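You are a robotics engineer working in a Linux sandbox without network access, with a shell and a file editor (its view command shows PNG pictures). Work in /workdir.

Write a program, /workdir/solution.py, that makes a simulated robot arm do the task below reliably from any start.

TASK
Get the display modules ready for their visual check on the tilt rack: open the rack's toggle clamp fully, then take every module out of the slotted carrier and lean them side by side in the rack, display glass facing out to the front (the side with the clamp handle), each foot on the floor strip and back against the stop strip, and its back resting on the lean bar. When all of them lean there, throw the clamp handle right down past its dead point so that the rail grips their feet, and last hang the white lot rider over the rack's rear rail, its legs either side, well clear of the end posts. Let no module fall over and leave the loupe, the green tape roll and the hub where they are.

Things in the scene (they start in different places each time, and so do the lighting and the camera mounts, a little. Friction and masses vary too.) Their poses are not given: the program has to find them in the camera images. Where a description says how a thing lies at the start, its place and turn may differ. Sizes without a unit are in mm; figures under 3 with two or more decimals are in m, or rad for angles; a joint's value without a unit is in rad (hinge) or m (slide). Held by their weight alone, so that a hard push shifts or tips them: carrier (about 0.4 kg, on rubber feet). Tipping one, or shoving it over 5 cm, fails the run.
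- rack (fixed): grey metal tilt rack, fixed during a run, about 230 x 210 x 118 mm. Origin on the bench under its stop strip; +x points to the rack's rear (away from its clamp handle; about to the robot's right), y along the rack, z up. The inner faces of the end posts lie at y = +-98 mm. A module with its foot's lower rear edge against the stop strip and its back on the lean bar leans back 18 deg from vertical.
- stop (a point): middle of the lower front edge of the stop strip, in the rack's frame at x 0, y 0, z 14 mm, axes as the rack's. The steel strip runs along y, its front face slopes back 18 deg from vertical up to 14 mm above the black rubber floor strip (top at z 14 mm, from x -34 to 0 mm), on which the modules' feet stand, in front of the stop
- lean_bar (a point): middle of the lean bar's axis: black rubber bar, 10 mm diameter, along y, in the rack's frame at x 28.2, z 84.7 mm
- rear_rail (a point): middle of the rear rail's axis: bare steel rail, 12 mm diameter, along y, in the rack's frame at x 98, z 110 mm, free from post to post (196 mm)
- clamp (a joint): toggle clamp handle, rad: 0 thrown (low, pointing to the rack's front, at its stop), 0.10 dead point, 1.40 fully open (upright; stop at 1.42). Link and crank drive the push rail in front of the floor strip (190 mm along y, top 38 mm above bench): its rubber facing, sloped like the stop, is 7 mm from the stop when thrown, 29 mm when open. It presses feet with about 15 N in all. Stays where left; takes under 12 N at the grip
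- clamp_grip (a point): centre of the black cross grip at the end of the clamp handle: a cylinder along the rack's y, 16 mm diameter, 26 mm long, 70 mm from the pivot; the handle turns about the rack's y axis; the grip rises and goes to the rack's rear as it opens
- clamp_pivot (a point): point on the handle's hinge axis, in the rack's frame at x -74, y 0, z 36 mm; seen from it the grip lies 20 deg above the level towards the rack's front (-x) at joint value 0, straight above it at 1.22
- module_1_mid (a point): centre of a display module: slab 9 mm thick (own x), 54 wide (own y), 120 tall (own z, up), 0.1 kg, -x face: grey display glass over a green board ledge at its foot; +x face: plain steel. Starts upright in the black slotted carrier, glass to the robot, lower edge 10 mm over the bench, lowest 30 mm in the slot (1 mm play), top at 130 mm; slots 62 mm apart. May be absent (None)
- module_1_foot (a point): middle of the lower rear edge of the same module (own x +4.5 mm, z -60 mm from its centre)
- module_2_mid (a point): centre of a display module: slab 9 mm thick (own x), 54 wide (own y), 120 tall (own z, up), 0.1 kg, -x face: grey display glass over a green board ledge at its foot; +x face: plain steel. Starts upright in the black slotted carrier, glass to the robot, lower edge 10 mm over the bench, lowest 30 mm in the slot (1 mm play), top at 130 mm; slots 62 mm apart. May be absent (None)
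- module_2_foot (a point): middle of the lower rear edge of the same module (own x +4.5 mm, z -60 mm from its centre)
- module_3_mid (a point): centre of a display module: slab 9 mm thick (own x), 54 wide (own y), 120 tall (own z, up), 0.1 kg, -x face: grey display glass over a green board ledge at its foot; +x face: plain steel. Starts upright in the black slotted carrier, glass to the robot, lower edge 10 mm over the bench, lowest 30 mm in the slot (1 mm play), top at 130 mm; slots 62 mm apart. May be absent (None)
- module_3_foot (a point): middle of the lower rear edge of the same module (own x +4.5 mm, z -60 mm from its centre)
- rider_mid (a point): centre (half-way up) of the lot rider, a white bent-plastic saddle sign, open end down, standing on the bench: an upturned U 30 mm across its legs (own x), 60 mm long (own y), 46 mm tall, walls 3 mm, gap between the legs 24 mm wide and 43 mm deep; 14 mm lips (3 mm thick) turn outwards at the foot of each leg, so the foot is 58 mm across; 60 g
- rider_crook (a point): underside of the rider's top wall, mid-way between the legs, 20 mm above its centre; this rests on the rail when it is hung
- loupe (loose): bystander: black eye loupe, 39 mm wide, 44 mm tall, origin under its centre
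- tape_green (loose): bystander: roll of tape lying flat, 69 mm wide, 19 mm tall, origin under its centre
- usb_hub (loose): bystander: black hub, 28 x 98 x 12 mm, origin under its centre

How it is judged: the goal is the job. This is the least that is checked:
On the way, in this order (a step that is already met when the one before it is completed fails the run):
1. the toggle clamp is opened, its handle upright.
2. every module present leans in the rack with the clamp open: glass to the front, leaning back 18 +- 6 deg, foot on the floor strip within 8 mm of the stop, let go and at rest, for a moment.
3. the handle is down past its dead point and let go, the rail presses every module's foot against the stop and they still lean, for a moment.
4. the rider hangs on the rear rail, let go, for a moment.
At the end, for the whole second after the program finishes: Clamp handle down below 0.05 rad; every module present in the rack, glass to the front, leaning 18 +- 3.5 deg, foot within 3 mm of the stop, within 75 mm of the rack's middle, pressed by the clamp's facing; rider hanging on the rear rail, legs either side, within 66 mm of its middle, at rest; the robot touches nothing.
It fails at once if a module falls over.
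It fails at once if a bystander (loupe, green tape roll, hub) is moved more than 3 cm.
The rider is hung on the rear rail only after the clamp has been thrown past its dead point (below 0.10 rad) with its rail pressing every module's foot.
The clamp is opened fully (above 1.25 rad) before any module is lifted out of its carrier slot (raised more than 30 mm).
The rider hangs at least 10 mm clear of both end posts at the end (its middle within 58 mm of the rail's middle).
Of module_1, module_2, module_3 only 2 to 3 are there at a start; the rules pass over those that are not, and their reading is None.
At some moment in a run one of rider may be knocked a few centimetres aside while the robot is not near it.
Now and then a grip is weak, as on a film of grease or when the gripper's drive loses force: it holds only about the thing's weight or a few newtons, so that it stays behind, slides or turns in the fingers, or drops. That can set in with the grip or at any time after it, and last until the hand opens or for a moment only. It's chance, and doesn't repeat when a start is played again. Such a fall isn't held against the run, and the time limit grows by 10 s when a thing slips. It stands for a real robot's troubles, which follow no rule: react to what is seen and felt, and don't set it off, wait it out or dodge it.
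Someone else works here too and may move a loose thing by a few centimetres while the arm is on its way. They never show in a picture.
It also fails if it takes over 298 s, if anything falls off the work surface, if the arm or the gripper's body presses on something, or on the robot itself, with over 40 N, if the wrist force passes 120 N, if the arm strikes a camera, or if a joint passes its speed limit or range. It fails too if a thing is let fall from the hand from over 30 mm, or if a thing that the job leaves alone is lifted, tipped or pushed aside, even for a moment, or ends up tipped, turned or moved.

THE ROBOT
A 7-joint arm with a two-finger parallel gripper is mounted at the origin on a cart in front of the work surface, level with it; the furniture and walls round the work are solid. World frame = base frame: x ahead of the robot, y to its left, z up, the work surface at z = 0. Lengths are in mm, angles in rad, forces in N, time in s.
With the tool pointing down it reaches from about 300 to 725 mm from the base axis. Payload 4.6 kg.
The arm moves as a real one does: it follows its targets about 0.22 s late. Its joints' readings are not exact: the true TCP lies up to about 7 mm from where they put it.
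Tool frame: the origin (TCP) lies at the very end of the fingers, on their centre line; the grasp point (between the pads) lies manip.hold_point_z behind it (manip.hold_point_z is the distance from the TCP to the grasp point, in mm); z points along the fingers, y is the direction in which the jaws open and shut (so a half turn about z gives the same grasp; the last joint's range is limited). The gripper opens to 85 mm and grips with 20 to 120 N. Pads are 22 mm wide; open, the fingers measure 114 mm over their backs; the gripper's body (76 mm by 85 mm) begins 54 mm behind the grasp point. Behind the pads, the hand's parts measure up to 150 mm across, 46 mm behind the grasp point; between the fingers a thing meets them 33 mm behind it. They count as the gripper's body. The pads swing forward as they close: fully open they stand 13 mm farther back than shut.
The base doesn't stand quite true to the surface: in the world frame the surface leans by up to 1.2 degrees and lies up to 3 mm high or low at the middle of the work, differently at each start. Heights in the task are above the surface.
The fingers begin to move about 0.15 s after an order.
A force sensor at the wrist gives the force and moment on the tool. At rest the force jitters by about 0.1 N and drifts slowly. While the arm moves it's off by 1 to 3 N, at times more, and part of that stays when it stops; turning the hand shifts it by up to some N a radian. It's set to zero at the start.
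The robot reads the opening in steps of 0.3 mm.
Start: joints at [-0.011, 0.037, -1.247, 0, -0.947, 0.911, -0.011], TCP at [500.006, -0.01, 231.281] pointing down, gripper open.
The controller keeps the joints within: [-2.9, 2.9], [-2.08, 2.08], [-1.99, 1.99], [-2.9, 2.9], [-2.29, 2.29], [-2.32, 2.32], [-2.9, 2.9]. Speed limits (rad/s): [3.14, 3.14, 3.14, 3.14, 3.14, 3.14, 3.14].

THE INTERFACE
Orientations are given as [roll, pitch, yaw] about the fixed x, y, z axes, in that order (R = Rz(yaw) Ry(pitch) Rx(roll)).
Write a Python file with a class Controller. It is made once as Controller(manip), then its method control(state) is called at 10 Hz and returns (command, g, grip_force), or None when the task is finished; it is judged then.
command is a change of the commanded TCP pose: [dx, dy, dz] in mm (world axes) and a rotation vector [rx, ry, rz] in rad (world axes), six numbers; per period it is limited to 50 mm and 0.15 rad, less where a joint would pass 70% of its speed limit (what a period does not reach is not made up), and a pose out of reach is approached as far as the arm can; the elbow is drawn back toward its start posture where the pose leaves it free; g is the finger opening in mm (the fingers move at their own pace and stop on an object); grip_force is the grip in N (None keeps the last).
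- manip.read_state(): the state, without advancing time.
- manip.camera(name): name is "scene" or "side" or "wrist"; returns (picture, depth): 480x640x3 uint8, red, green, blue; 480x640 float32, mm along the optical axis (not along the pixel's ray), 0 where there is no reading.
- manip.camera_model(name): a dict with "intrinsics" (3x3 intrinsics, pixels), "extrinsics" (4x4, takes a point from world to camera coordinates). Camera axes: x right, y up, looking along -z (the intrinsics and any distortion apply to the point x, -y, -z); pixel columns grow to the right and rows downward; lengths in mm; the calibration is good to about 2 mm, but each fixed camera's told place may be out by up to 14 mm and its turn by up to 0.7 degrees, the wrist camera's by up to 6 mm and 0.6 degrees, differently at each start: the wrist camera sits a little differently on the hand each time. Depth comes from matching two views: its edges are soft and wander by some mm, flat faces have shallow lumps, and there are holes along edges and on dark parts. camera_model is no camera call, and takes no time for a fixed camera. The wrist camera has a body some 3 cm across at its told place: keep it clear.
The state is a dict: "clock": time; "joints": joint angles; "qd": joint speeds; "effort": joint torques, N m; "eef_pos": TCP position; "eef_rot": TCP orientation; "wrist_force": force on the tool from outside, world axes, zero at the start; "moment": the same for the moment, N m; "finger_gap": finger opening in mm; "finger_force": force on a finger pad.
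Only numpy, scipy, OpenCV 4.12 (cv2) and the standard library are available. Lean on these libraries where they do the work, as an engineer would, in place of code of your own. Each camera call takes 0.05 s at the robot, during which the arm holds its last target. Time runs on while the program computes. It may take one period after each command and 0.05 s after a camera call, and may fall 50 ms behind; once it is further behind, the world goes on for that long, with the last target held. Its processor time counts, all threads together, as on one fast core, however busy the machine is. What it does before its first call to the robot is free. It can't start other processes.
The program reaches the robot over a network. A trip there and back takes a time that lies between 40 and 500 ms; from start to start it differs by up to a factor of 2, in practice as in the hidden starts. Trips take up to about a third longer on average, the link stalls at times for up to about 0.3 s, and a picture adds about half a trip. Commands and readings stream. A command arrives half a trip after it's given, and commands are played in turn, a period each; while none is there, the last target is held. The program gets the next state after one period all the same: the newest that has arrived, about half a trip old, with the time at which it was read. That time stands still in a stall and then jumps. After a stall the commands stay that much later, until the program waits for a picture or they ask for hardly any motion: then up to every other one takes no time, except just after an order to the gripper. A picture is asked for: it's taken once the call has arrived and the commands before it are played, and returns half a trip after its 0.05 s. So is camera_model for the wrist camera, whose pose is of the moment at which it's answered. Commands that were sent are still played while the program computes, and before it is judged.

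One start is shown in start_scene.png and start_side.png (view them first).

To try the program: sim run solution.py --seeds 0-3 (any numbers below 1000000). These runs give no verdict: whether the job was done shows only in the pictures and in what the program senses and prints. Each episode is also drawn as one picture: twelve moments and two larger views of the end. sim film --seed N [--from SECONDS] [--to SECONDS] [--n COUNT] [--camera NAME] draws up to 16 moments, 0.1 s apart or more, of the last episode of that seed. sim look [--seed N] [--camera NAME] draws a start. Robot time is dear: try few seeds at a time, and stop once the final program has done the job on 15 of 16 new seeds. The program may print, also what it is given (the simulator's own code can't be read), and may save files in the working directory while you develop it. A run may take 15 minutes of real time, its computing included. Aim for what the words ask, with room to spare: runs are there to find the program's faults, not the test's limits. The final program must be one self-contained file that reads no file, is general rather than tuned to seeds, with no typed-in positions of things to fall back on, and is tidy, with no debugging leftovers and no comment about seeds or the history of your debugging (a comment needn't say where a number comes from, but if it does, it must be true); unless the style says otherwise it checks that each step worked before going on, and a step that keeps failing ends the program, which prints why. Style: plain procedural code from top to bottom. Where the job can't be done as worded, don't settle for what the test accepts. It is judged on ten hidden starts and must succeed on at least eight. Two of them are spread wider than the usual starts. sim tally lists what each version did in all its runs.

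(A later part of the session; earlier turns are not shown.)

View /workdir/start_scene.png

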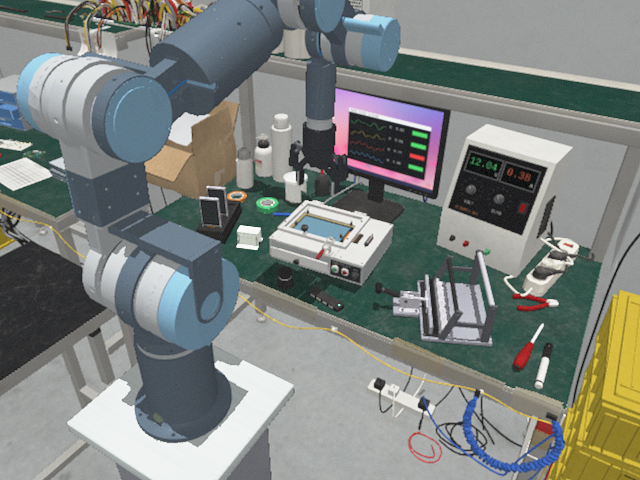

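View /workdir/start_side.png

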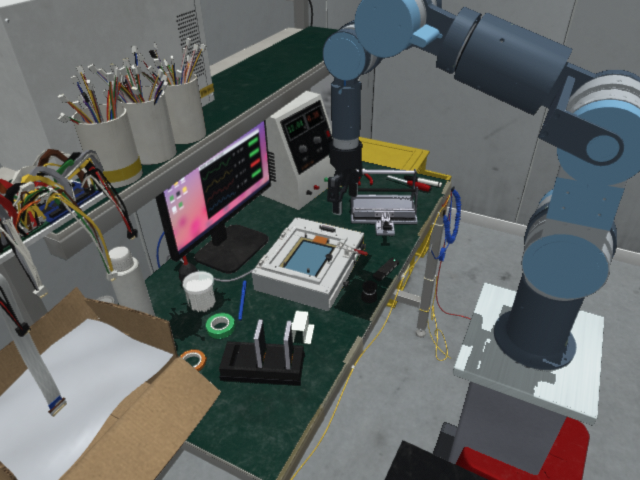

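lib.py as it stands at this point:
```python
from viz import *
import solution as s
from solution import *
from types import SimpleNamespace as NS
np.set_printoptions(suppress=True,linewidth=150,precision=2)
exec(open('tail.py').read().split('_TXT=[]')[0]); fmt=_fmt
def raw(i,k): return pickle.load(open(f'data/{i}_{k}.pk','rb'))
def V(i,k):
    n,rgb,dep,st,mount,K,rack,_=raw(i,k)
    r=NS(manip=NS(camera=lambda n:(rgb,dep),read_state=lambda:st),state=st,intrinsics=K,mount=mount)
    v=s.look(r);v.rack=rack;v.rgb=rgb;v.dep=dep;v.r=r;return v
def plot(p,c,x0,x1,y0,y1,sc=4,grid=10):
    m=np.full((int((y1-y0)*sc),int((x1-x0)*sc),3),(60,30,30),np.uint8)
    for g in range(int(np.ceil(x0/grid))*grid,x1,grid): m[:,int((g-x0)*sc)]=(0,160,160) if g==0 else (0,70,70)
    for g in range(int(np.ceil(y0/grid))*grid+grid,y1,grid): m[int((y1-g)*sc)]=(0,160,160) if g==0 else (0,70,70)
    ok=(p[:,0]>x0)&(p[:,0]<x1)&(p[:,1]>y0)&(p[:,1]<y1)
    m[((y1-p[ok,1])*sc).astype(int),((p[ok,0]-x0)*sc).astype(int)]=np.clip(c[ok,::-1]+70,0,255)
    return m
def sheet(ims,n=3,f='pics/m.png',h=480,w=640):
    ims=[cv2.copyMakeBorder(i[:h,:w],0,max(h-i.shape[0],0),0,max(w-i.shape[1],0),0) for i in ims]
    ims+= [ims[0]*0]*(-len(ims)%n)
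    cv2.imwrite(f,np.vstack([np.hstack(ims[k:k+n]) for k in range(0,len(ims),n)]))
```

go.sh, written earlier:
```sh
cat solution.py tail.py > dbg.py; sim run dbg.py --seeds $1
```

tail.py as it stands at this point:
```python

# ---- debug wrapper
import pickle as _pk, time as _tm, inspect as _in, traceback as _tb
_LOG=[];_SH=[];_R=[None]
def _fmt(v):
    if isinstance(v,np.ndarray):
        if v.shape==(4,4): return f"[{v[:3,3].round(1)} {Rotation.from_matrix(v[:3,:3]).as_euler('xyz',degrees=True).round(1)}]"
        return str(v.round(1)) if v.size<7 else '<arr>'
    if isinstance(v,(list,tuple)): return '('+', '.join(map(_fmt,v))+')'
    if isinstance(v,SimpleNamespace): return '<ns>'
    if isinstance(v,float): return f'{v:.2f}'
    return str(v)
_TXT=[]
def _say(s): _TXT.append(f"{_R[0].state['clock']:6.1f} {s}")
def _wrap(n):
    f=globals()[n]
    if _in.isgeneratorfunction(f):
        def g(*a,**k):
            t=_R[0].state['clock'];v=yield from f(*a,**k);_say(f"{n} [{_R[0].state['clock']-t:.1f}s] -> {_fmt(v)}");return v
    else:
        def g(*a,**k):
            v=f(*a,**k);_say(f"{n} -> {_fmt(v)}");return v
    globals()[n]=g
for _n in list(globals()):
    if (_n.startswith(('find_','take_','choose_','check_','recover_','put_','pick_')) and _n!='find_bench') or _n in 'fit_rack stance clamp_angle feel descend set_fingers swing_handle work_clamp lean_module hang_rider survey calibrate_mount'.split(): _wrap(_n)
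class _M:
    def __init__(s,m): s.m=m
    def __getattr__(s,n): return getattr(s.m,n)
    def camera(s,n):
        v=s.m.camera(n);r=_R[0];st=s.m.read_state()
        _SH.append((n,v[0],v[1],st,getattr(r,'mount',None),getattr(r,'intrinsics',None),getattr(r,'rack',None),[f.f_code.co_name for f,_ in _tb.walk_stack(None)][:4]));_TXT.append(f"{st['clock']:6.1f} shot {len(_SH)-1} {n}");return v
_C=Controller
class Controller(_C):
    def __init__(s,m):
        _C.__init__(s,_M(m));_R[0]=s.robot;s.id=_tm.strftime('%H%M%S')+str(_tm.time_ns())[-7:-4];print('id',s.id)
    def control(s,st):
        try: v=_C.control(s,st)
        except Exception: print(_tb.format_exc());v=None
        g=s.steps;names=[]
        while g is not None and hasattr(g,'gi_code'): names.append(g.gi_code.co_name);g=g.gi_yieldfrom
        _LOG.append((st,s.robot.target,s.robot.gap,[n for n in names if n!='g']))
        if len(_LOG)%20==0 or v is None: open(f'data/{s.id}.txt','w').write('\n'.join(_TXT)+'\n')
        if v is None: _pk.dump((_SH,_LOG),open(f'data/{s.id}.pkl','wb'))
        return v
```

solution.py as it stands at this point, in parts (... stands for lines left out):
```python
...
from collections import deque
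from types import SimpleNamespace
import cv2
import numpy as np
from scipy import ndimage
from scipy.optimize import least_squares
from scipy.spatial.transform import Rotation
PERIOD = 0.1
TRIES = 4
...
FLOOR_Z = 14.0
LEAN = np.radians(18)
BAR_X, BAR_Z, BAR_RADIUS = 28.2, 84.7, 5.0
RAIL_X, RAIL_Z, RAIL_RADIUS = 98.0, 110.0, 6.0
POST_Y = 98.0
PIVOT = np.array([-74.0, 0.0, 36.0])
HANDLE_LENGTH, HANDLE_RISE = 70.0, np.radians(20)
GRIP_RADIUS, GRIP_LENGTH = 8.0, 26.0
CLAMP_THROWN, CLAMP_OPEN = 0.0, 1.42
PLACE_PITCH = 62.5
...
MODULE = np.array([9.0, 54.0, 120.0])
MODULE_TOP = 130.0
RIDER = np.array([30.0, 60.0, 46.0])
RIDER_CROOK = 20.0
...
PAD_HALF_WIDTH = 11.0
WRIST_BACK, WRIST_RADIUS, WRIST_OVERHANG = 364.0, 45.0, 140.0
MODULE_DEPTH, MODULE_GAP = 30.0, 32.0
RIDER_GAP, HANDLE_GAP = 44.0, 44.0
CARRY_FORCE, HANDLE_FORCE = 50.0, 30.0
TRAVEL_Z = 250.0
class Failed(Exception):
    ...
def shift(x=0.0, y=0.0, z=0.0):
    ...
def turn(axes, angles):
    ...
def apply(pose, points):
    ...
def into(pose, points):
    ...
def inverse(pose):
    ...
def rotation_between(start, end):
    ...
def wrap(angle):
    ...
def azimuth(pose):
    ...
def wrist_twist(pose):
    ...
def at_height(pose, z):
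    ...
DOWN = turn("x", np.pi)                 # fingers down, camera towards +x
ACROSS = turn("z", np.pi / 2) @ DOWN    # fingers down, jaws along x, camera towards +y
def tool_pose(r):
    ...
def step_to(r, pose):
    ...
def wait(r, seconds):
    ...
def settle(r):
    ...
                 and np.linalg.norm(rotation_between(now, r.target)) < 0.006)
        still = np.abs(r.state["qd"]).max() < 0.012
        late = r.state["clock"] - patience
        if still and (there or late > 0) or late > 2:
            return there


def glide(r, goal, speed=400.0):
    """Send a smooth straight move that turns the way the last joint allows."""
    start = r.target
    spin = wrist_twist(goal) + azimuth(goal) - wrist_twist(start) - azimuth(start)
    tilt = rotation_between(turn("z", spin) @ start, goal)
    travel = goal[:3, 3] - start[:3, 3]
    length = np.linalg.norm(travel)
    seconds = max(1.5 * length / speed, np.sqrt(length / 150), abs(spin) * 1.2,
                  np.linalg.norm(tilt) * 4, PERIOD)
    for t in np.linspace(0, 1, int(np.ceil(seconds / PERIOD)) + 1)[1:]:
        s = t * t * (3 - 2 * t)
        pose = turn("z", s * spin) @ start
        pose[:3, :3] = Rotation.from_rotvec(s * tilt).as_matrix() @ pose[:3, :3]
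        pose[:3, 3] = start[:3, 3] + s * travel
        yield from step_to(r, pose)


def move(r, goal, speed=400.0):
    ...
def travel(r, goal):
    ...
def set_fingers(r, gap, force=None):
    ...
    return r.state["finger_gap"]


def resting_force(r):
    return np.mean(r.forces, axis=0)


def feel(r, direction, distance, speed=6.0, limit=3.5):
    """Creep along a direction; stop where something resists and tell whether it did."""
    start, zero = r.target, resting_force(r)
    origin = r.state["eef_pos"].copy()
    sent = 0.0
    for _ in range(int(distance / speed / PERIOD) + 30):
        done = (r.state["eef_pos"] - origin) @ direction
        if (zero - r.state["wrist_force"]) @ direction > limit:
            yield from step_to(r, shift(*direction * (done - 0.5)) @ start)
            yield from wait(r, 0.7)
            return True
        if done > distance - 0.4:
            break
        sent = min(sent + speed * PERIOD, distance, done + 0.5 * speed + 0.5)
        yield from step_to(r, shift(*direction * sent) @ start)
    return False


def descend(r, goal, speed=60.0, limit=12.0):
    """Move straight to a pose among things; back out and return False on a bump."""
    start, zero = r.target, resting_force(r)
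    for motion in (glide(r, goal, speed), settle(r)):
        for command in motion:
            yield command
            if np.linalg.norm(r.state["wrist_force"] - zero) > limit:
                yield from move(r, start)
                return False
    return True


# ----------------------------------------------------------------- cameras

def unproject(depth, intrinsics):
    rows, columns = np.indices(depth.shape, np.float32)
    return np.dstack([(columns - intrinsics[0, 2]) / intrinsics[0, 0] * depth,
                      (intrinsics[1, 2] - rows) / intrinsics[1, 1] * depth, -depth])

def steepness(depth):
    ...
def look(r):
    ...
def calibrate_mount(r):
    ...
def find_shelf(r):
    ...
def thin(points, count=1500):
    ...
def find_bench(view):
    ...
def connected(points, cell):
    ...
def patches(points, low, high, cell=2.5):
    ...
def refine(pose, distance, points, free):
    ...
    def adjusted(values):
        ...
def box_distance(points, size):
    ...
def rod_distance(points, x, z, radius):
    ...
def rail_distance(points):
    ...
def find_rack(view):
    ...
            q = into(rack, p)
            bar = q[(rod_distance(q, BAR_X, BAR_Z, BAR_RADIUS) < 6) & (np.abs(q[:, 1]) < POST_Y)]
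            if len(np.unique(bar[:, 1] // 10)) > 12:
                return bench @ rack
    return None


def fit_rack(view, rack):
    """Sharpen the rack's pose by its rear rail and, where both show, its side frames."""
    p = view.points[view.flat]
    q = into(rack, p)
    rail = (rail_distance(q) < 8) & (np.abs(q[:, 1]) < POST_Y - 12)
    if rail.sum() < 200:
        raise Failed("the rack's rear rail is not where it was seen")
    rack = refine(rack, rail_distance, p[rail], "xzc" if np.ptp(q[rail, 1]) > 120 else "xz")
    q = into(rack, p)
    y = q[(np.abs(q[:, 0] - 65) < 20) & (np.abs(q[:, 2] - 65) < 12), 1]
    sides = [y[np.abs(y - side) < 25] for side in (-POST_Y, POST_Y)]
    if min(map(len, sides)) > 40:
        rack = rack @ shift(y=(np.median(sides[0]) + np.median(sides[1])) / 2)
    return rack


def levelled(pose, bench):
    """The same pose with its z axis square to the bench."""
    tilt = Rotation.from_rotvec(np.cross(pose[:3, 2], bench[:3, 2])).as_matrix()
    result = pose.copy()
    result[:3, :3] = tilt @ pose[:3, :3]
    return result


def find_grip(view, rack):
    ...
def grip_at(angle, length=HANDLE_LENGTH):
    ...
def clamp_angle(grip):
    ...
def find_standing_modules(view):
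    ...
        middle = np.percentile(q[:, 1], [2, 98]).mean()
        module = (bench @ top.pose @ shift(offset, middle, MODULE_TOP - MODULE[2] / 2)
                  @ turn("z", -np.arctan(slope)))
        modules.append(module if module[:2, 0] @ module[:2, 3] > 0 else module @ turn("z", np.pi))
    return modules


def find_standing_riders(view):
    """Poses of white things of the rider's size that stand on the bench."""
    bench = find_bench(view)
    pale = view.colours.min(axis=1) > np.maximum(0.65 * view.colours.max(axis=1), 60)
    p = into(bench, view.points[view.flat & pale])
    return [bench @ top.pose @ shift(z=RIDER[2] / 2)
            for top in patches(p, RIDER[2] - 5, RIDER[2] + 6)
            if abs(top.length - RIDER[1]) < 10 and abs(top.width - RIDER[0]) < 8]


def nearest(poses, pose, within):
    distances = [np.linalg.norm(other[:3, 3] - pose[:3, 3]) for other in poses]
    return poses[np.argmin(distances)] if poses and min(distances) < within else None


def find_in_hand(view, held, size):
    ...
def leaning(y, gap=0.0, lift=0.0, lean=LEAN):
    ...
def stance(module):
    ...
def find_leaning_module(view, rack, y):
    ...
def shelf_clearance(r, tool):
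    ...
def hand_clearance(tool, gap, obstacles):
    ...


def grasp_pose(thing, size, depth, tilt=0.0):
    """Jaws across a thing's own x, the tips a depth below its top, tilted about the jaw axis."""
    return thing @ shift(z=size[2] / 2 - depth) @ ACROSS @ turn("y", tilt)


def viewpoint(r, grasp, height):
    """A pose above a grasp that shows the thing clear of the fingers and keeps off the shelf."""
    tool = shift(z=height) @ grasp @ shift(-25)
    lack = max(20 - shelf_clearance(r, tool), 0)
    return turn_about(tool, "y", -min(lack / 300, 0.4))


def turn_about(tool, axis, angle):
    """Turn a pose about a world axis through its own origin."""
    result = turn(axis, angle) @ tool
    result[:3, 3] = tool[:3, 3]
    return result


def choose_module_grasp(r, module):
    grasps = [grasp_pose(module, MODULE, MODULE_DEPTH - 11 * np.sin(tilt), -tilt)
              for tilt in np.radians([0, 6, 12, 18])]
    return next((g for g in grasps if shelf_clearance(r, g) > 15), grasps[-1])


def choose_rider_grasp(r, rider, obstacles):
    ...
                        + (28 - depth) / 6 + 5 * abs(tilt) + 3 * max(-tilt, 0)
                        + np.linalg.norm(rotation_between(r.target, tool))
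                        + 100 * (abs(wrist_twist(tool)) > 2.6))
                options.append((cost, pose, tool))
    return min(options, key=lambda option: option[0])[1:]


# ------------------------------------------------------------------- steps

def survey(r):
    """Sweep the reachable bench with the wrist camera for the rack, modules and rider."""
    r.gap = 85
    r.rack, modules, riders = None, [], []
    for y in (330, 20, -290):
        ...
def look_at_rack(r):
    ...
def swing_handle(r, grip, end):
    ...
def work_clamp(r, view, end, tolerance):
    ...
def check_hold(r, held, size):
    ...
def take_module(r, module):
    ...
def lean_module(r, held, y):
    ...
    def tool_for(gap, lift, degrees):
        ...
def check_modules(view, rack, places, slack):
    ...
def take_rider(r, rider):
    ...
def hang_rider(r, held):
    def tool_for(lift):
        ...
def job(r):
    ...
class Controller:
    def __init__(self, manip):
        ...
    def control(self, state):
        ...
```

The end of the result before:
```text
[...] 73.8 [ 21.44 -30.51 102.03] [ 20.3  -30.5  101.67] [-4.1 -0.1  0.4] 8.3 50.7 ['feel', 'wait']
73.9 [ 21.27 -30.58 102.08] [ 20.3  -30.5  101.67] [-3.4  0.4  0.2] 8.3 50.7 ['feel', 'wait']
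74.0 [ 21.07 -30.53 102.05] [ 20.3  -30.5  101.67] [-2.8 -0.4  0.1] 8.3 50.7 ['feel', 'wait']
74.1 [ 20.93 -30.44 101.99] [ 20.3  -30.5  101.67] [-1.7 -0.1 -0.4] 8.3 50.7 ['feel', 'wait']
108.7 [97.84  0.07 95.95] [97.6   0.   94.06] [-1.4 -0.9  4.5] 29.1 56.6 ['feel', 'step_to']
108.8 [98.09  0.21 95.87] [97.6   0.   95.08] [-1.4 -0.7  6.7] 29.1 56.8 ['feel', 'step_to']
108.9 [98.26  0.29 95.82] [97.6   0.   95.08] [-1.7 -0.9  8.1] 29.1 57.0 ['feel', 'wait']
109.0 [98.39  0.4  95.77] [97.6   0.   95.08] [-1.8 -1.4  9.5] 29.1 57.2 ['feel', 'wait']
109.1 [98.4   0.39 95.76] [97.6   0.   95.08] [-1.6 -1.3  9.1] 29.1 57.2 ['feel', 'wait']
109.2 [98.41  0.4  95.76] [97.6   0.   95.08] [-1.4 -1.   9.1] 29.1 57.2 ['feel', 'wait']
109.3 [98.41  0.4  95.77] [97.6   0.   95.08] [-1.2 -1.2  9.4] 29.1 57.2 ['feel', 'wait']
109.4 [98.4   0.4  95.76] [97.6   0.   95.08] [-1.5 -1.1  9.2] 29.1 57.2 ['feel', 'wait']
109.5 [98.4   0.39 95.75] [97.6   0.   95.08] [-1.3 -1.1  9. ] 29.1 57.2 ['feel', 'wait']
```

```bash
cd /workdir; python3 -c "
from lib import *
o=[];o2=[]
for I,k in (('064050367',28),('064050615',23),('064050615',24),('064050615',25),('064050615',26),('064050966',5)):
    v=V(I,k);q=into(v.tool,v.points)*[1,1,-1];m=abs(q[:,1])<13
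    o+=[v.rgb[...,::-1]];o2+=[plot(q[m][:,[0,2]],v.colours[m],-80,80,-60,60,4) if k in (24,25) else dcol(v.dep,150,400)]
    if k==28:
        p=into(find_bench(v),v.points[v.flat]);print([(fmt(t.pose),t.width,t.length,t.height) for t in patches(p,41,52)])
sheet(o[:3]+o2[:3]+o[3:]+o2[3:])
"; grep -A14 'find_standing_riders' data/064050966.txt | tail -22
```

View /workdir/pics/m.png

```text
[('[[482.6 389.7   0. ] [  0.    0.  109.5]]', 74.15635681152344, 74.82633209228516, np.float64(41.24501177640315)), ('[[477.2 377.1   0. ] [ 0.   0.  20.6]]', 15.931390762329102, 24.625041961669922, np.float64(41.20877044330773)), ('[[525.3 405.9   0. ] [ 0.   0.  12.7]]', 37.81476593017578, 75.10191345214844, np.float64(41.25926210637176)), ('[[554.8 430.6   0. ] [ 0.   0.  18.9]]', 16.256071090698242, 49.128135681152344, np.float64(41.29087782909164)), ('[[605.4 284.7   0. ] [  0.    0.  174.6]]', 27.722841262817383, 36.155826568603516, np.float64(45.80607398180349)), ('[[683.4 499.3   0. ] [ 0.   0.  88.4]]', 6.440361499786377, 122.6859359741211, np.float64(46.53160401819604)), ('[[770.6 426.5   0. ] [ 0.   0.  57.2]]', 13.781136512756348, 44.79461669921875, np.float64(46.26866675464867))]
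  17.9 set_fingers [0.7s] -> 25.36
  17.9 clamp_angle -> 0.01
  23.2 swing_handle [5.3s] -> None
  23.9 set_fingers [0.7s] -> 44.05
  25.9 shot 10 wrist
  25.9 find_grip -> [-66.5   1.6 105.9]
--
 125.7 find_standing_riders -> ([[546.5 269.   21.3] [ -1.2   2.  160.8]])
 125.7 choose_rider_grasp -> ([[546.5 269.   21.3] [ -1.2   2.  160.8]], [[546.6 269.   16.3] [-178.     1.2 -109.2]])
 129.1 descend [1.7s] -> True
 129.8 set_fingers [0.7s] -> 29.37
 130.9 shot 29 wrist
 130.9 find_in_hand -> [[-0.8  0.  -4.9] [180.   0.  90.]]
 130.9 check_hold -> ([[-0.8  0.  -4.9] [180.   0.  90.]], <ns>)
 132.4 take_rider [10.5s] -> [[ 0.  0. -5.] [180.   0.  90.]]
 137.2 shot 30 wrist
 137.2 find_in_hand -> [[-0.7  0.  -4.9] [-179.9   -0.    90. ]]
 137.2 check_hold -> ([[-0.7  0.  -4.9] [-179.9   -0.    90. ]], <ns>)
 137.2 fit_rack -> [[ 524.5 -311.2   -5.2] [  1.4  -0.5 -67.1]]
 140.0 descend [2.2s] -> True
 142.0 feel [2.0s] -> True
 142.7 set_fingers [0.7s] -> 44.05
```

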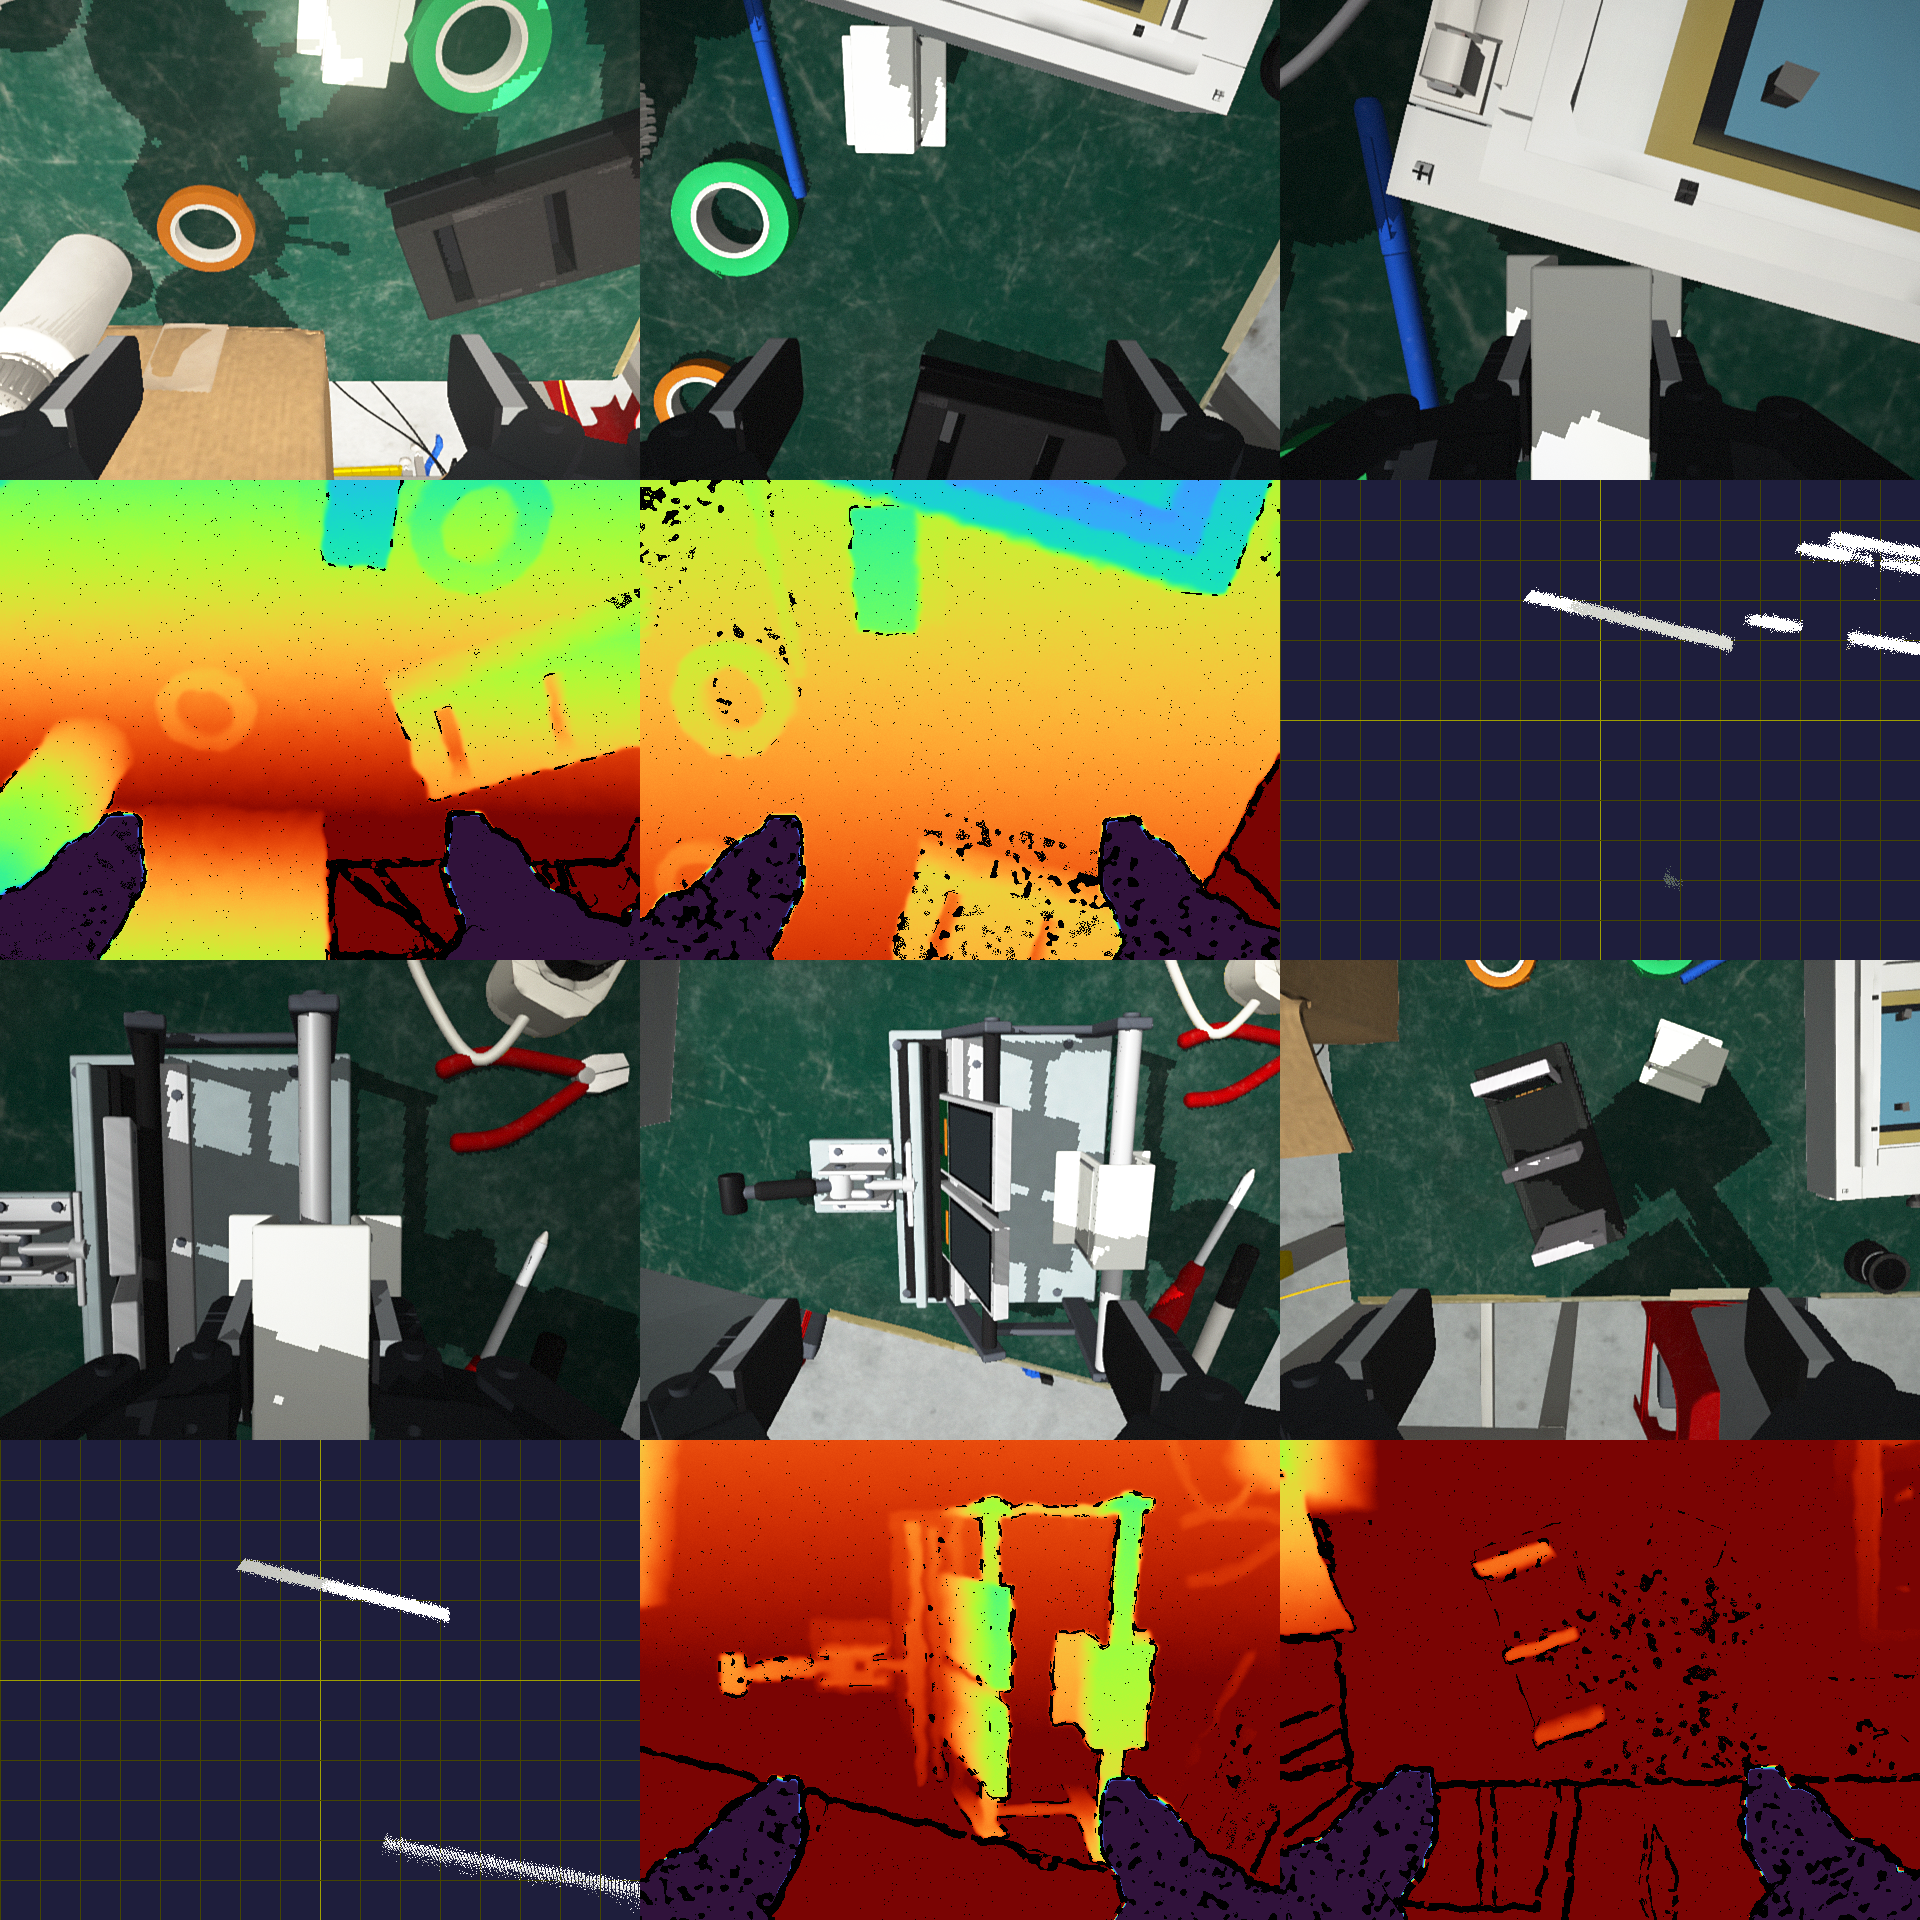

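```bash
cd /workdir; python3 - <<'E'
s=open('solution.py').read()
def sub(a,b,new):
    global s
    i=s.index(a);j=s.index(b,i);s=s[:i]+new+s[j:]
sub("def feel(","# ----------------------------------------------------------------- cameras",'''def feel(r, direction, distance, speed=6.0, limit=3.5):
    """Creep along a direction; stop where something resists and tell whether it did."""
    start, zero = r.target, resting_force(r)
    origin = r.state["eef_pos"].copy()
    sent = 0.0
    for _ in range(int(distance / speed / PERIOD) + 20):
        done = (r.state["eef_pos"] - origin) @ direction
        if (zero - r.state["wrist_force"]) @ direction > limit:
            yield from step_to(r, shift(*direction * (done - 1)) @ start)
            yield from wait(r, 0.7)
            return True
        if done > distance - 0.6:
            break
        sent = min(sent + speed * PERIOD, distance, done + 0.5 * speed + 0.5)
        yield from step_to(r, shift(*direction * sent) @ start)
    return False


def approach(r, goal, limit=10.0):
    """Move slowly and straight in among things; on a bump back out and return False."""
    start, zero = r.target, resting_force(r)
    for motion in (glide(r, goal, 25.0, even=True), settle(r)):
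        for command in motion:
            yield command
            if np.linalg.norm(r.state["wrist_force"] - zero) > limit:
                yield from glide(r, start, 100.0, even=True)
                yield from settle(r)
                return False
    return True


''')
sub("def glide(","        pose = turn(",'''def glide(r, goal, speed=400.0, even=False):
    """Send a straight move, eased or at even speed, turning the way the last joint allows."""
    start = r.target
    spin = wrist_twist(goal) + azimuth(goal) - wrist_twist(start) - azimuth(start)
    tilt = rotation_between(turn("z", spin) @ start, goal)
    travel = goal[:3, 3] - start[:3, 3]
    length = np.linalg.norm(travel)
    seconds = length / speed if even else max(1.5 * length / speed, np.sqrt(length / 150))
    seconds = max(seconds, abs(spin) * 1.2, np.linalg.norm(tilt) * 4, PERIOD)
    for t in np.linspace(0, 1, int(np.ceil(seconds / PERIOD)) + 1)[1:]:
        s = t if even else t * t * (3 - 2 * t)
''')
sub("def fit_rack(","def levelled(",'''def fit_rack(view, rack):
    """Sharpen the empty rack's pose by its rear rail and its two side frames."""
    rack = levelled(rack, find_bench(view))
    p = view.points[view.flat]
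    q = into(rack, p)
    rail = (rail_distance(q) < 10) & (np.abs(q[:, 1]) < POST_Y - 12)
    if rail.sum() < 200:
        raise Failed("the rack's rear rail is not where it was seen")
    rack = refine(rack, rail_distance, p[rail], "xzc")
    q = into(rack, p)
    y = q[(np.abs(q[:, 0] - 65) < 20) & (np.abs(q[:, 2] - 65) < 12), 1]
    sides = [y[np.abs(y - side) < 35] for side in (-POST_Y, POST_Y)]
    if min(map(len, sides)) < 20:
        raise Failed("the rack's side frames are not in sight")
    return rack @ shift(y=(np.median(sides[0]) + np.median(sides[1])) / 2)


''')
sub("def find_standing_riders(","def nearest(",'''def rider_tops(points, height):
    """Patches of the size of the rider's top at a height."""
    return [top for top in patches(points, height - 4, height + 6)
            if abs(top.length - RIDER[1]) < 10 and abs(top.width - RIDER[0]) < 8]


def find_standing_riders(view, rack):
    """Poses of white things of the rider's size that stand on the bench."""
    bench = find_bench(view)
    pale = view.colours.min(axis=1) > np.maximum(0.65 * view.colours.max(axis=1), 60)
    riders = [bench @ top.pose @ shift(z=RIDER[2] / 2)
              for top in rider_tops(into(bench, view.points[view.flat & pale]), RIDER[2])]
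    return [rider for rider in riders if np.linalg.norm(into(rack, rider[:3, 3])) > 130]


def find_hanging_rider(view, rack):
    """Middle of the rider's top in the rack's frame if it rests on the rear rail, or None."""
    p = into(rack, view.points[view.flat])
    p = p[(np.abs(p[:, 0] - RAIL_X) < 35) & (np.abs(p[:, 1]) < POST_Y - 8)
          & (np.abs(p[:, 2] - RAIL_Z - 10) < 10)]
    beside_rail = p[np.abs(p[:, 0] - RAIL_X) > RAIL_RADIUS + 3]
    if len(beside_rail) < 200:
        return None
    ends = np.percentile(beside_rail[:, 1], [2, 98])
    top = p[(p[:, 1] > ends[0]) & (p[:, 1] < ends[1])]
    sides = np.percentile(top[:, 0], [2, 98])
    if abs(np.ptp(ends) - RIDER[1]) > 12 or abs(np.ptp(sides) - RIDER[0]) > 10:
        return None
    return np.array([sides.mean(), ends.mean(), np.median(top[:, 2])])


''')
sub("def viewpoint(","def choose_module_grasp",'''def off_shelf(r, tool):
    """Lean a viewing pose towards the robot as far as the shelf demands."""
    lack = max(20 - shelf_clearance(r, tool), 0)
    leaned = turn("y", -min(lack / 300, 0.4)) @ tool
    leaned[:3, 3] = tool[:3, 3]
    return leaned


def close_view(r, grasp, height):
    """A pose above a grasp that shows the thing clear of the fingers."""
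    return off_shelf(r, shift(z=height) @ grasp @ shift(-25))


def wide_view(r, x, y):
    """A pose that shows a wide stretch of bench round a place."""
    return off_shelf(r, shift(np.clip(x, 420, 560), y, 330) @ turn("y", np.radians(-8)) @ DOWN)


''')
sub("# ------------------------------------------------------------------- steps","class Controller",'''def way_out(rider, obstacles):
    """A small level step that takes the rider away from whatever it stands against."""
    if not len(obstacles):
        return np.zeros(3)
    p = into(rider, obstacles)
    p = p[np.abs(p[:, :2]).max(axis=1) < RIDER[1] / 2 + 12]
    if len(p) < 10:
        return np.zeros(3)
    away = -rider[:3, :2] @ p[:, :2].mean(axis=0)
    return 4 * away / np.linalg.norm(away)


# ------------------------------------------------------------------- steps

def sweep(r):
    """Picture the reachable bench from left to right."""
    r.gap = 85
    views = []
    for y in (330, 20, -290):
        yield from travel(r, wide_view(r, 500, y))
        views.append(look(r))
    return views


def search(r, finder, guess):
    """Look for a thing round its last known place, then over the whole bench."""
    r.gap = 85
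    if guess is not None:
        yield from travel(r, wide_view(r, guess[0, 3] - 20, guess[1, 3]))
        found = finder(look(r))
        if found:
            return found
    return distinct([pose for view in (yield from sweep(r)) for pose in finder(view)])


def distinct(poses):
    """Drop second sightings of the same thing."""
    return [pose for i, pose in enumerate(poses) if nearest(poses[:i], pose, 25) is None]


def look_at_rack(r):
    r.gap = 85
    yield from travel(r, r.rack @ shift(10, 10, TRAVEL_Z) @ ACROSS)
    return look(r)


def swing_handle(r, grip, end, zero):
    """Carry the held grip along its arc until the stop at joint value end is felt."""
    start = r.target
    angle, length = clamp_angle(grip), np.hypot(*(grip - PIVOT)[::2])
    sense = np.sign(end - angle)
    origin = grip_at(angle, length)
    give = np.zeros(3)
    while (end - angle) * sense > -0.3:     # the grip rolls in the pads and so lags the hand
        force = (r.state["wrist_force"] - zero) @ r.rack[:3, :3]
        heading = np.clip(angle, CLAMP_THROWN, CLAMP_OPEN) + HANDLE_RISE
        tangent = sense * np.array([np.sin(heading), 0, np.cos(heading)])
        near_end = (end - angle) * sense < 0.1
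        if -force @ tangent > (18 if near_end else 35) or np.linalg.norm(force) > 60:
            break
        give += 0.015 * (force - (force @ tangent) * tangent)
        angle += sense * (0.014 if near_end else 0.04)
        offset = r.rack[:3, :3] @ (grip_at(angle, length) - origin + give)
        yield from step_to(r, shift(*offset) @ start)
    yield from step_to(r, shift(*r.state["eef_pos"] - r.target[:3, 3]) @ r.target)


def work_clamp(r, view, end, tolerance):
    """Swing the handle to one of its stops and see that it is there."""
    grip = find_grip(view, r.rack)
    for attempt in range(TRIES + 1):
        r.gap = HANDLE_GAP + 20
        yield from move(r, r.rack @ shift(grip[0] - 25, 0, max(grip[2] + 60, 165)) @ DOWN)
        grip = find_grip(look(r), r.rack)
        remaining = end - clamp_angle(grip)
        if abs(remaining) < tolerance:
            return
        if attempt == TRIES:
            break
        r.gap = HANDLE_GAP
        grasp = r.rack @ shift(*grip) @ shift(-3.5 * remaining, 0, -15) @ DOWN
        yield from move(r, shift(z=28) @ grasp)
        if (yield from approach(r, grasp)):
            zero = resting_force(r)
            if abs((yield from set_fingers(r, 0, HANDLE_FORCE)) - GRIP_LENGTH) < 5:
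                yield from swing_handle(r, grip, end, zero)
                grip = grip_at(end)
            yield from set_fingers(r, HANDLE_GAP)
        yield from glide(r, shift(z=45) @ r.target)
    raise Failed(f"the clamp handle stays at {clamp_angle(grip):.2f} rad, not {end:.2f}")


def check_hold(r, held, size):
    """Where the carried thing now sits in the hand, or None if it is gone."""
    if r.state["finger_gap"] < size[0] / 2:
        return None
    return find_in_hand(look(r), held, size)


def pick(r, thing, size, grasp, gap, lift):
    """Grasp a thing and raise it a little; return its pose in the hand if it came along."""
    expected = inverse(grasp) @ thing
    depth = size[2] / 2 - into(thing, grasp[:3, 3])[2]
    clear = shift(*thing[:3, 2] * (depth + 8)) @ grasp
    r.gap = gap
    yield from glide(r, shift(z=max(min(r.target[2, 3] - clear[2, 3], 45), 0)) @ clear)
    yield from move(r, clear)
    if not (yield from approach(r, grasp)):
        return None
    if abs((yield from set_fingers(r, 0, CARRY_FORCE)) - size[0]) < 3:
        yield from move(r, shift(*lift) @ grasp, 60)
        held = check_hold(r, expected, size)
        if held is not None and np.linalg.norm(held[:3, 3] - expected[:3, 3]) < 6:
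            return held
        if held is not None:
            sunk = np.clip(held[2, 3] - expected[2, 3], 0, np.linalg.norm(lift))
            yield from approach(r, shift(*lift * sunk / np.linalg.norm(lift)) @ grasp)
    yield from set_fingers(r, gap)
    yield from glide(r, clear)
    return None


def take_module(r, module):
    """Draw a module out of the carrier; return its pose in the hand."""
    for _ in range(TRIES + 2):
        r.gap = MODULE_GAP + 10
        yield from travel(r, close_view(r, choose_module_grasp(r, module), 85))
        seen = nearest(find_standing_modules(look(r)), module, 100)
        if seen is None:
            seen = nearest((yield from search(r, find_standing_modules, module)), module, 300)
        if seen is None:
            raise Failed("a module is no longer standing in the carrier")
        moved, module = np.linalg.norm(seen[:3, 3] - module[:3, 3]), seen
        if moved > 15:
            continue
        grasp, up = choose_module_grasp(r, module), module[:3, 2]
        held = yield from pick(r, module, MODULE, grasp, MODULE_GAP, 18 * up)
        if held is not None:
            yield from glide(r, shift(*(TRAVEL_Z - grasp[2, 3]) * up) @ grasp, 150)
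            return held
    raise Failed("a module cannot be drawn out of the carrier")


def lean_module(r, held, y):
    """Stand the held module's foot against the stop at y and let it go on the lean bar."""
    def tool_for(gap, lift, degrees):
        return r.rack @ leaning(y, gap, lift, np.radians(degrees)) @ inverse(held)

    for _ in range(TRIES):
        yield from move(r, tool_for(12, 75, 0), 150)
        held = check_hold(r, held, MODULE)
        if held is None:
            return
        yield from glide(r, tool_for(12, 75, 0))
        yield from move(r, tool_for(3, 32, 9), 100)
        if (yield from approach(r, tool_for(5, 5, 17))):
            break
    else:
        raise Failed("a module keeps bumping into something in the rack")
    yield from feel(r, -r.rack[:3, 2], 9)
    yield from move(r, shift(z=0.7) @ r.target)
    yield from feel(r, r.rack[:3, 0], 9, limit=3)
    yield from set_fingers(r, 24)
    yield from glide(r, r.target @ shift(z=-38), 100)


def seated(module, y, slack):
    """Whether a module, given in the rack's frame, leans at y with its foot at the stop."""
    foot, lean = stance(module)
    return (abs(foot[0]) < slack and abs(foot[1] - y) < 7 and abs(foot[2] - FLOOR_Z) < 3
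            and abs(lean - LEAN) < np.radians(3))


def rack_module(r, module, y):
    """Move a module from the carrier to its place in the rack; return a view of the rack."""
    held = yield from take_module(r, module)
    yield from glide(r, r.rack @ leaning(y, 12, 145, 0) @ inverse(held), 300)
    for _ in range(TRIES):
        if held is not None:
            yield from lean_module(r, held, y)
        view = yield from look_at_rack(r)
        module = find_leaning_module(view, r.rack, y)
        if module is None:
            raise Failed("a module has dropped out of the fingers")
        if seated(module, y, 4):
            return view
        module = r.rack @ module
        grasp = grasp_pose(module, MODULE, MODULE_DEPTH)
        held = yield from pick(r, module, MODULE, grasp, 26, 15 * module[:3, 2])
    raise Failed("a module will not lean with its foot at the stop")


def check_modules(view, rack, places, slack):
    for y in places:
        module = find_leaning_module(view, rack, y)
        if module is None or not seated(module, y, slack):
            raise Failed(f"the module at y = {y:.0f} mm in the rack is not seated")


def take_rider(r, rider):
    """Lift the rider off the bench; return its pose in the hand."""
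    def finder(view):
        return find_standing_riders(view, r.rack)

    seen = None
    for _ in range(TRIES + 2):
        if seen is None:
            found = yield from search(r, finder, rider)
            if not found:
                raise Failed("the rider is not standing anywhere on the bench")
            rider = found[0] if rider is None else nearest(found, rider, np.inf)
        rider, _ = choose_rider_grasp(r, rider, np.zeros((0, 3)))
        r.gap = 85
        yield from travel(r, close_view(r, grasp_pose(rider, RIDER, 0), 80))
        view = look(r)
        seen = nearest(finder(view), rider, 100)
        if seen is None:
            continue
        moved, rider = np.linalg.norm(seen[:3, 3] - rider[:3, 3]), seen
        if moved > 15:
            continue
        p = into(rider, view.points)
        around = view.flat & (box_distance(p, RIDER) > 4) & (p[:, 2] > -14) & (p[:, 2] < 75)
        obstacles = thin(view.points[around & (np.abs(p[:, :2]).max(axis=1) < 120)], 8000)
        rider, grasp = choose_rider_grasp(r, rider, obstacles)
        lift = 18 * rider[:3, 2] + way_out(rider, obstacles)
        held = yield from pick(r, rider, RIDER, grasp, RIDER_GAP, lift)
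        if held is not None:
            yield from glide(r, shift(*160 * rider[:3, 2]) @ r.target, 150)
            return held
    raise Failed("the rider cannot be lifted")


def hang_rider(r, held):
    """Lower the held rider over the middle of the rear rail and let it go."""
    def tool_for(lift):
        return r.rack @ shift(RAIL_X, 0, RAIL_Z + RAIL_RADIUS - RIDER_CROOK + lift) @ inverse(held)

    yield from glide(r, tool_for(100), 300)
    for _ in range(TRIES):
        yield from move(r, tool_for(65))
        held = check_hold(r, held, RIDER)
        if held is None:
            return
        yield from move(r, tool_for(50))
        if (yield from approach(r, tool_for(5))):
            break
    else:
        raise Failed("the rider keeps bumping into the rail")
    yield from feel(r, -r.rack[:3, 2], 10)
    yield from set_fingers(r, RIDER_GAP + 6)
    yield from glide(r, shift(z=50) @ r.target, 100)


def job(r):
    r.shelf = find_shelf(r)
    yield from calibrate_mount(r)

    views = yield from sweep(r)
    racks = [rack for rack in map(find_rack, views) if rack is not None]
    if not racks:
        raise Failed("the rack was not found")
    r.rack = racks[-1]
    modules = distinct([module for view in views for module in find_standing_modules(view)])
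    if not 2 <= len(modules) <= 3:
        raise Failed(f"{len(modules)} modules were found in place of 2 or 3")
    rider = next((rider for view in views for rider in find_standing_riders(view, r.rack)), None)

    view = yield from look_at_rack(r)
    r.rack = fit_rack(view, r.rack)
    yield from work_clamp(r, view, CLAMP_OPEN, 0.08)

    # The farthest module may need a tilted grasp, so it gets the place nearest the robot.
    modules.sort(key=lambda module: np.linalg.norm(module[:2, 3]))
    places = PLACE_PITCH * ((len(modules) - 1) / 2 - np.arange(len(modules)))
    for module, y in zip(modules, places):
        view = yield from rack_module(r, module, y)
    check_modules(view, r.rack, places, 5.5)

    yield from work_clamp(r, view, CLAMP_THROWN, 0.05)
    check_modules((yield from look_at_rack(r)), r.rack, places, 3)

    for _ in range(TRIES):
        held = yield from take_rider(r, rider)
        yield from hang_rider(r, held)
        view = yield from look_at_rack(r)
        if find_hanging_rider(view, r.rack) is not None:
            break
    else:
        raise Failed("the rider does not stay on the rail")
    check_modules(view, r.rack, places, 3)
    yield from wait(r, 2)


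''')
open('solution.py','w').write(s)
t=open('tail.py').read().replace("feel descend","feel approach pick").replace("survey","search")
open('tail.py','w').write(t)
E
python3 -c "
from lib import *
for I,k in (('064050615',26),('064050966',31),('064050966',25)):
    v=V(I,k);K=raw(I,11)[6];print(find_hanging_rider(v,K))
"
bash go.sh 4-7; for f in $(ls -t data/*.txt|head -4); do echo $f; grep -E 'clamp_angle|stance|hanging|False' $f | cut -c1-70| sed 's/ -> / /' | tr '\n' ';'; echo; done
```

```text
[ 97.29  -0.31 118.92]
[ 96.92   2.58 119.22]
None
seed 4: ran (11.43 s, 0.15 s of it while the program computed)
  peaks (forces smoothed over 0.04 s; joint_speed as a share of its limit): {'wrist_N': 1.1, 'joint_speed': 0.2}
  printed:
    id 065039443
    Stopped: 4 modules were found in place of 2 or 3.
seed 5: ran (45.24 s, 0.23 s of it while the program computed)
  peaks (forces smoothed over 0.04 s; joint_speed as a share of its limit): {'wrist_N': 28.39, 'joint_speed': 0.43}; upsets: ['rider knocked at 20.5 s']
  printed:
    id 065039289
    Stopped: a module has dropped out of the fingers.
seed 6: ran (170.38 s, 0.68 s of it while the program computed)
  peaks (forces smoothed over 0.04 s; joint_speed as a share of its limit): {'wrist_N': 46.97, 'joint_speed': 0.43}; upsets: ['rider knocked at 7.7 s']
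  printed:
    id 065038664
    Job done.
seed 7: ran (10.58 s, 0.2 s of it while the program computed)
  peaks (forces smoothed over 0.04 s; joint_speed as a share of its limit): {'wrist_N': 0.62, 'joint_speed': 0.2}
  printed:
    id 065038396
    Stopped: 4 modules were found in place of 2 or 3.
seed 4 drawn, picture: /workdir/pics/film_11_4.png
seed 5 drawn, picture: /workdir/pics/film_11_5.png
seed 6 drawn, picture: /workdir/pics/film_11_6.png
seed 7 drawn, picture: /workdir/pics/film_11_7.png
4 run
data/065038664.txt
  14.4 clamp_angle 0.00;  18.1 clamp_angle 0.00;  27.3 clamp_angle 1.42;  58.1 stance ([-1.  63.1 14.2], 0.32);  85.4 stance ([-1.6  1.6 14.3], 0.33); 113.7 stance ([ -0.7 -59.1  14. ], 0.32); 113.7 stance ([-1.5 63.  14.3], 0.32); 113.7 stance ([-1.5  1.4 14.3], 0.33); 113.7 stance ([ -0.7 -59.1  14. ], 0.32); 116.6 clamp_angle 1.42; 120.1 clamp_angle 1.42; 128.8 clamp_angle 0.01; 132.2 stance ([-1.6 63.3 14.5], 0.33); 132.2 stance ([-1.1  1.9 14.3], 0.32); 132.2 stance ([ -0.2 -58.7  13.9], 0.31); 167.0 find_hanging_rider [ 97.2   3.  119.2]; 167.0 stance ([-1.1 63.2 14.5], 0.32); 167.0 stance ([-0.7  1.9 14.3], 0.32); 167.0 stance ([ -0.1 -58.8  14. ], 0.32);
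data/065039289.txt
  14.1 clamp_angle 0.02;  17.7 clamp_angle 0.02;  26.4 clamp_angle 1.41;
data/065039443.txt

data/065038396.txt
```

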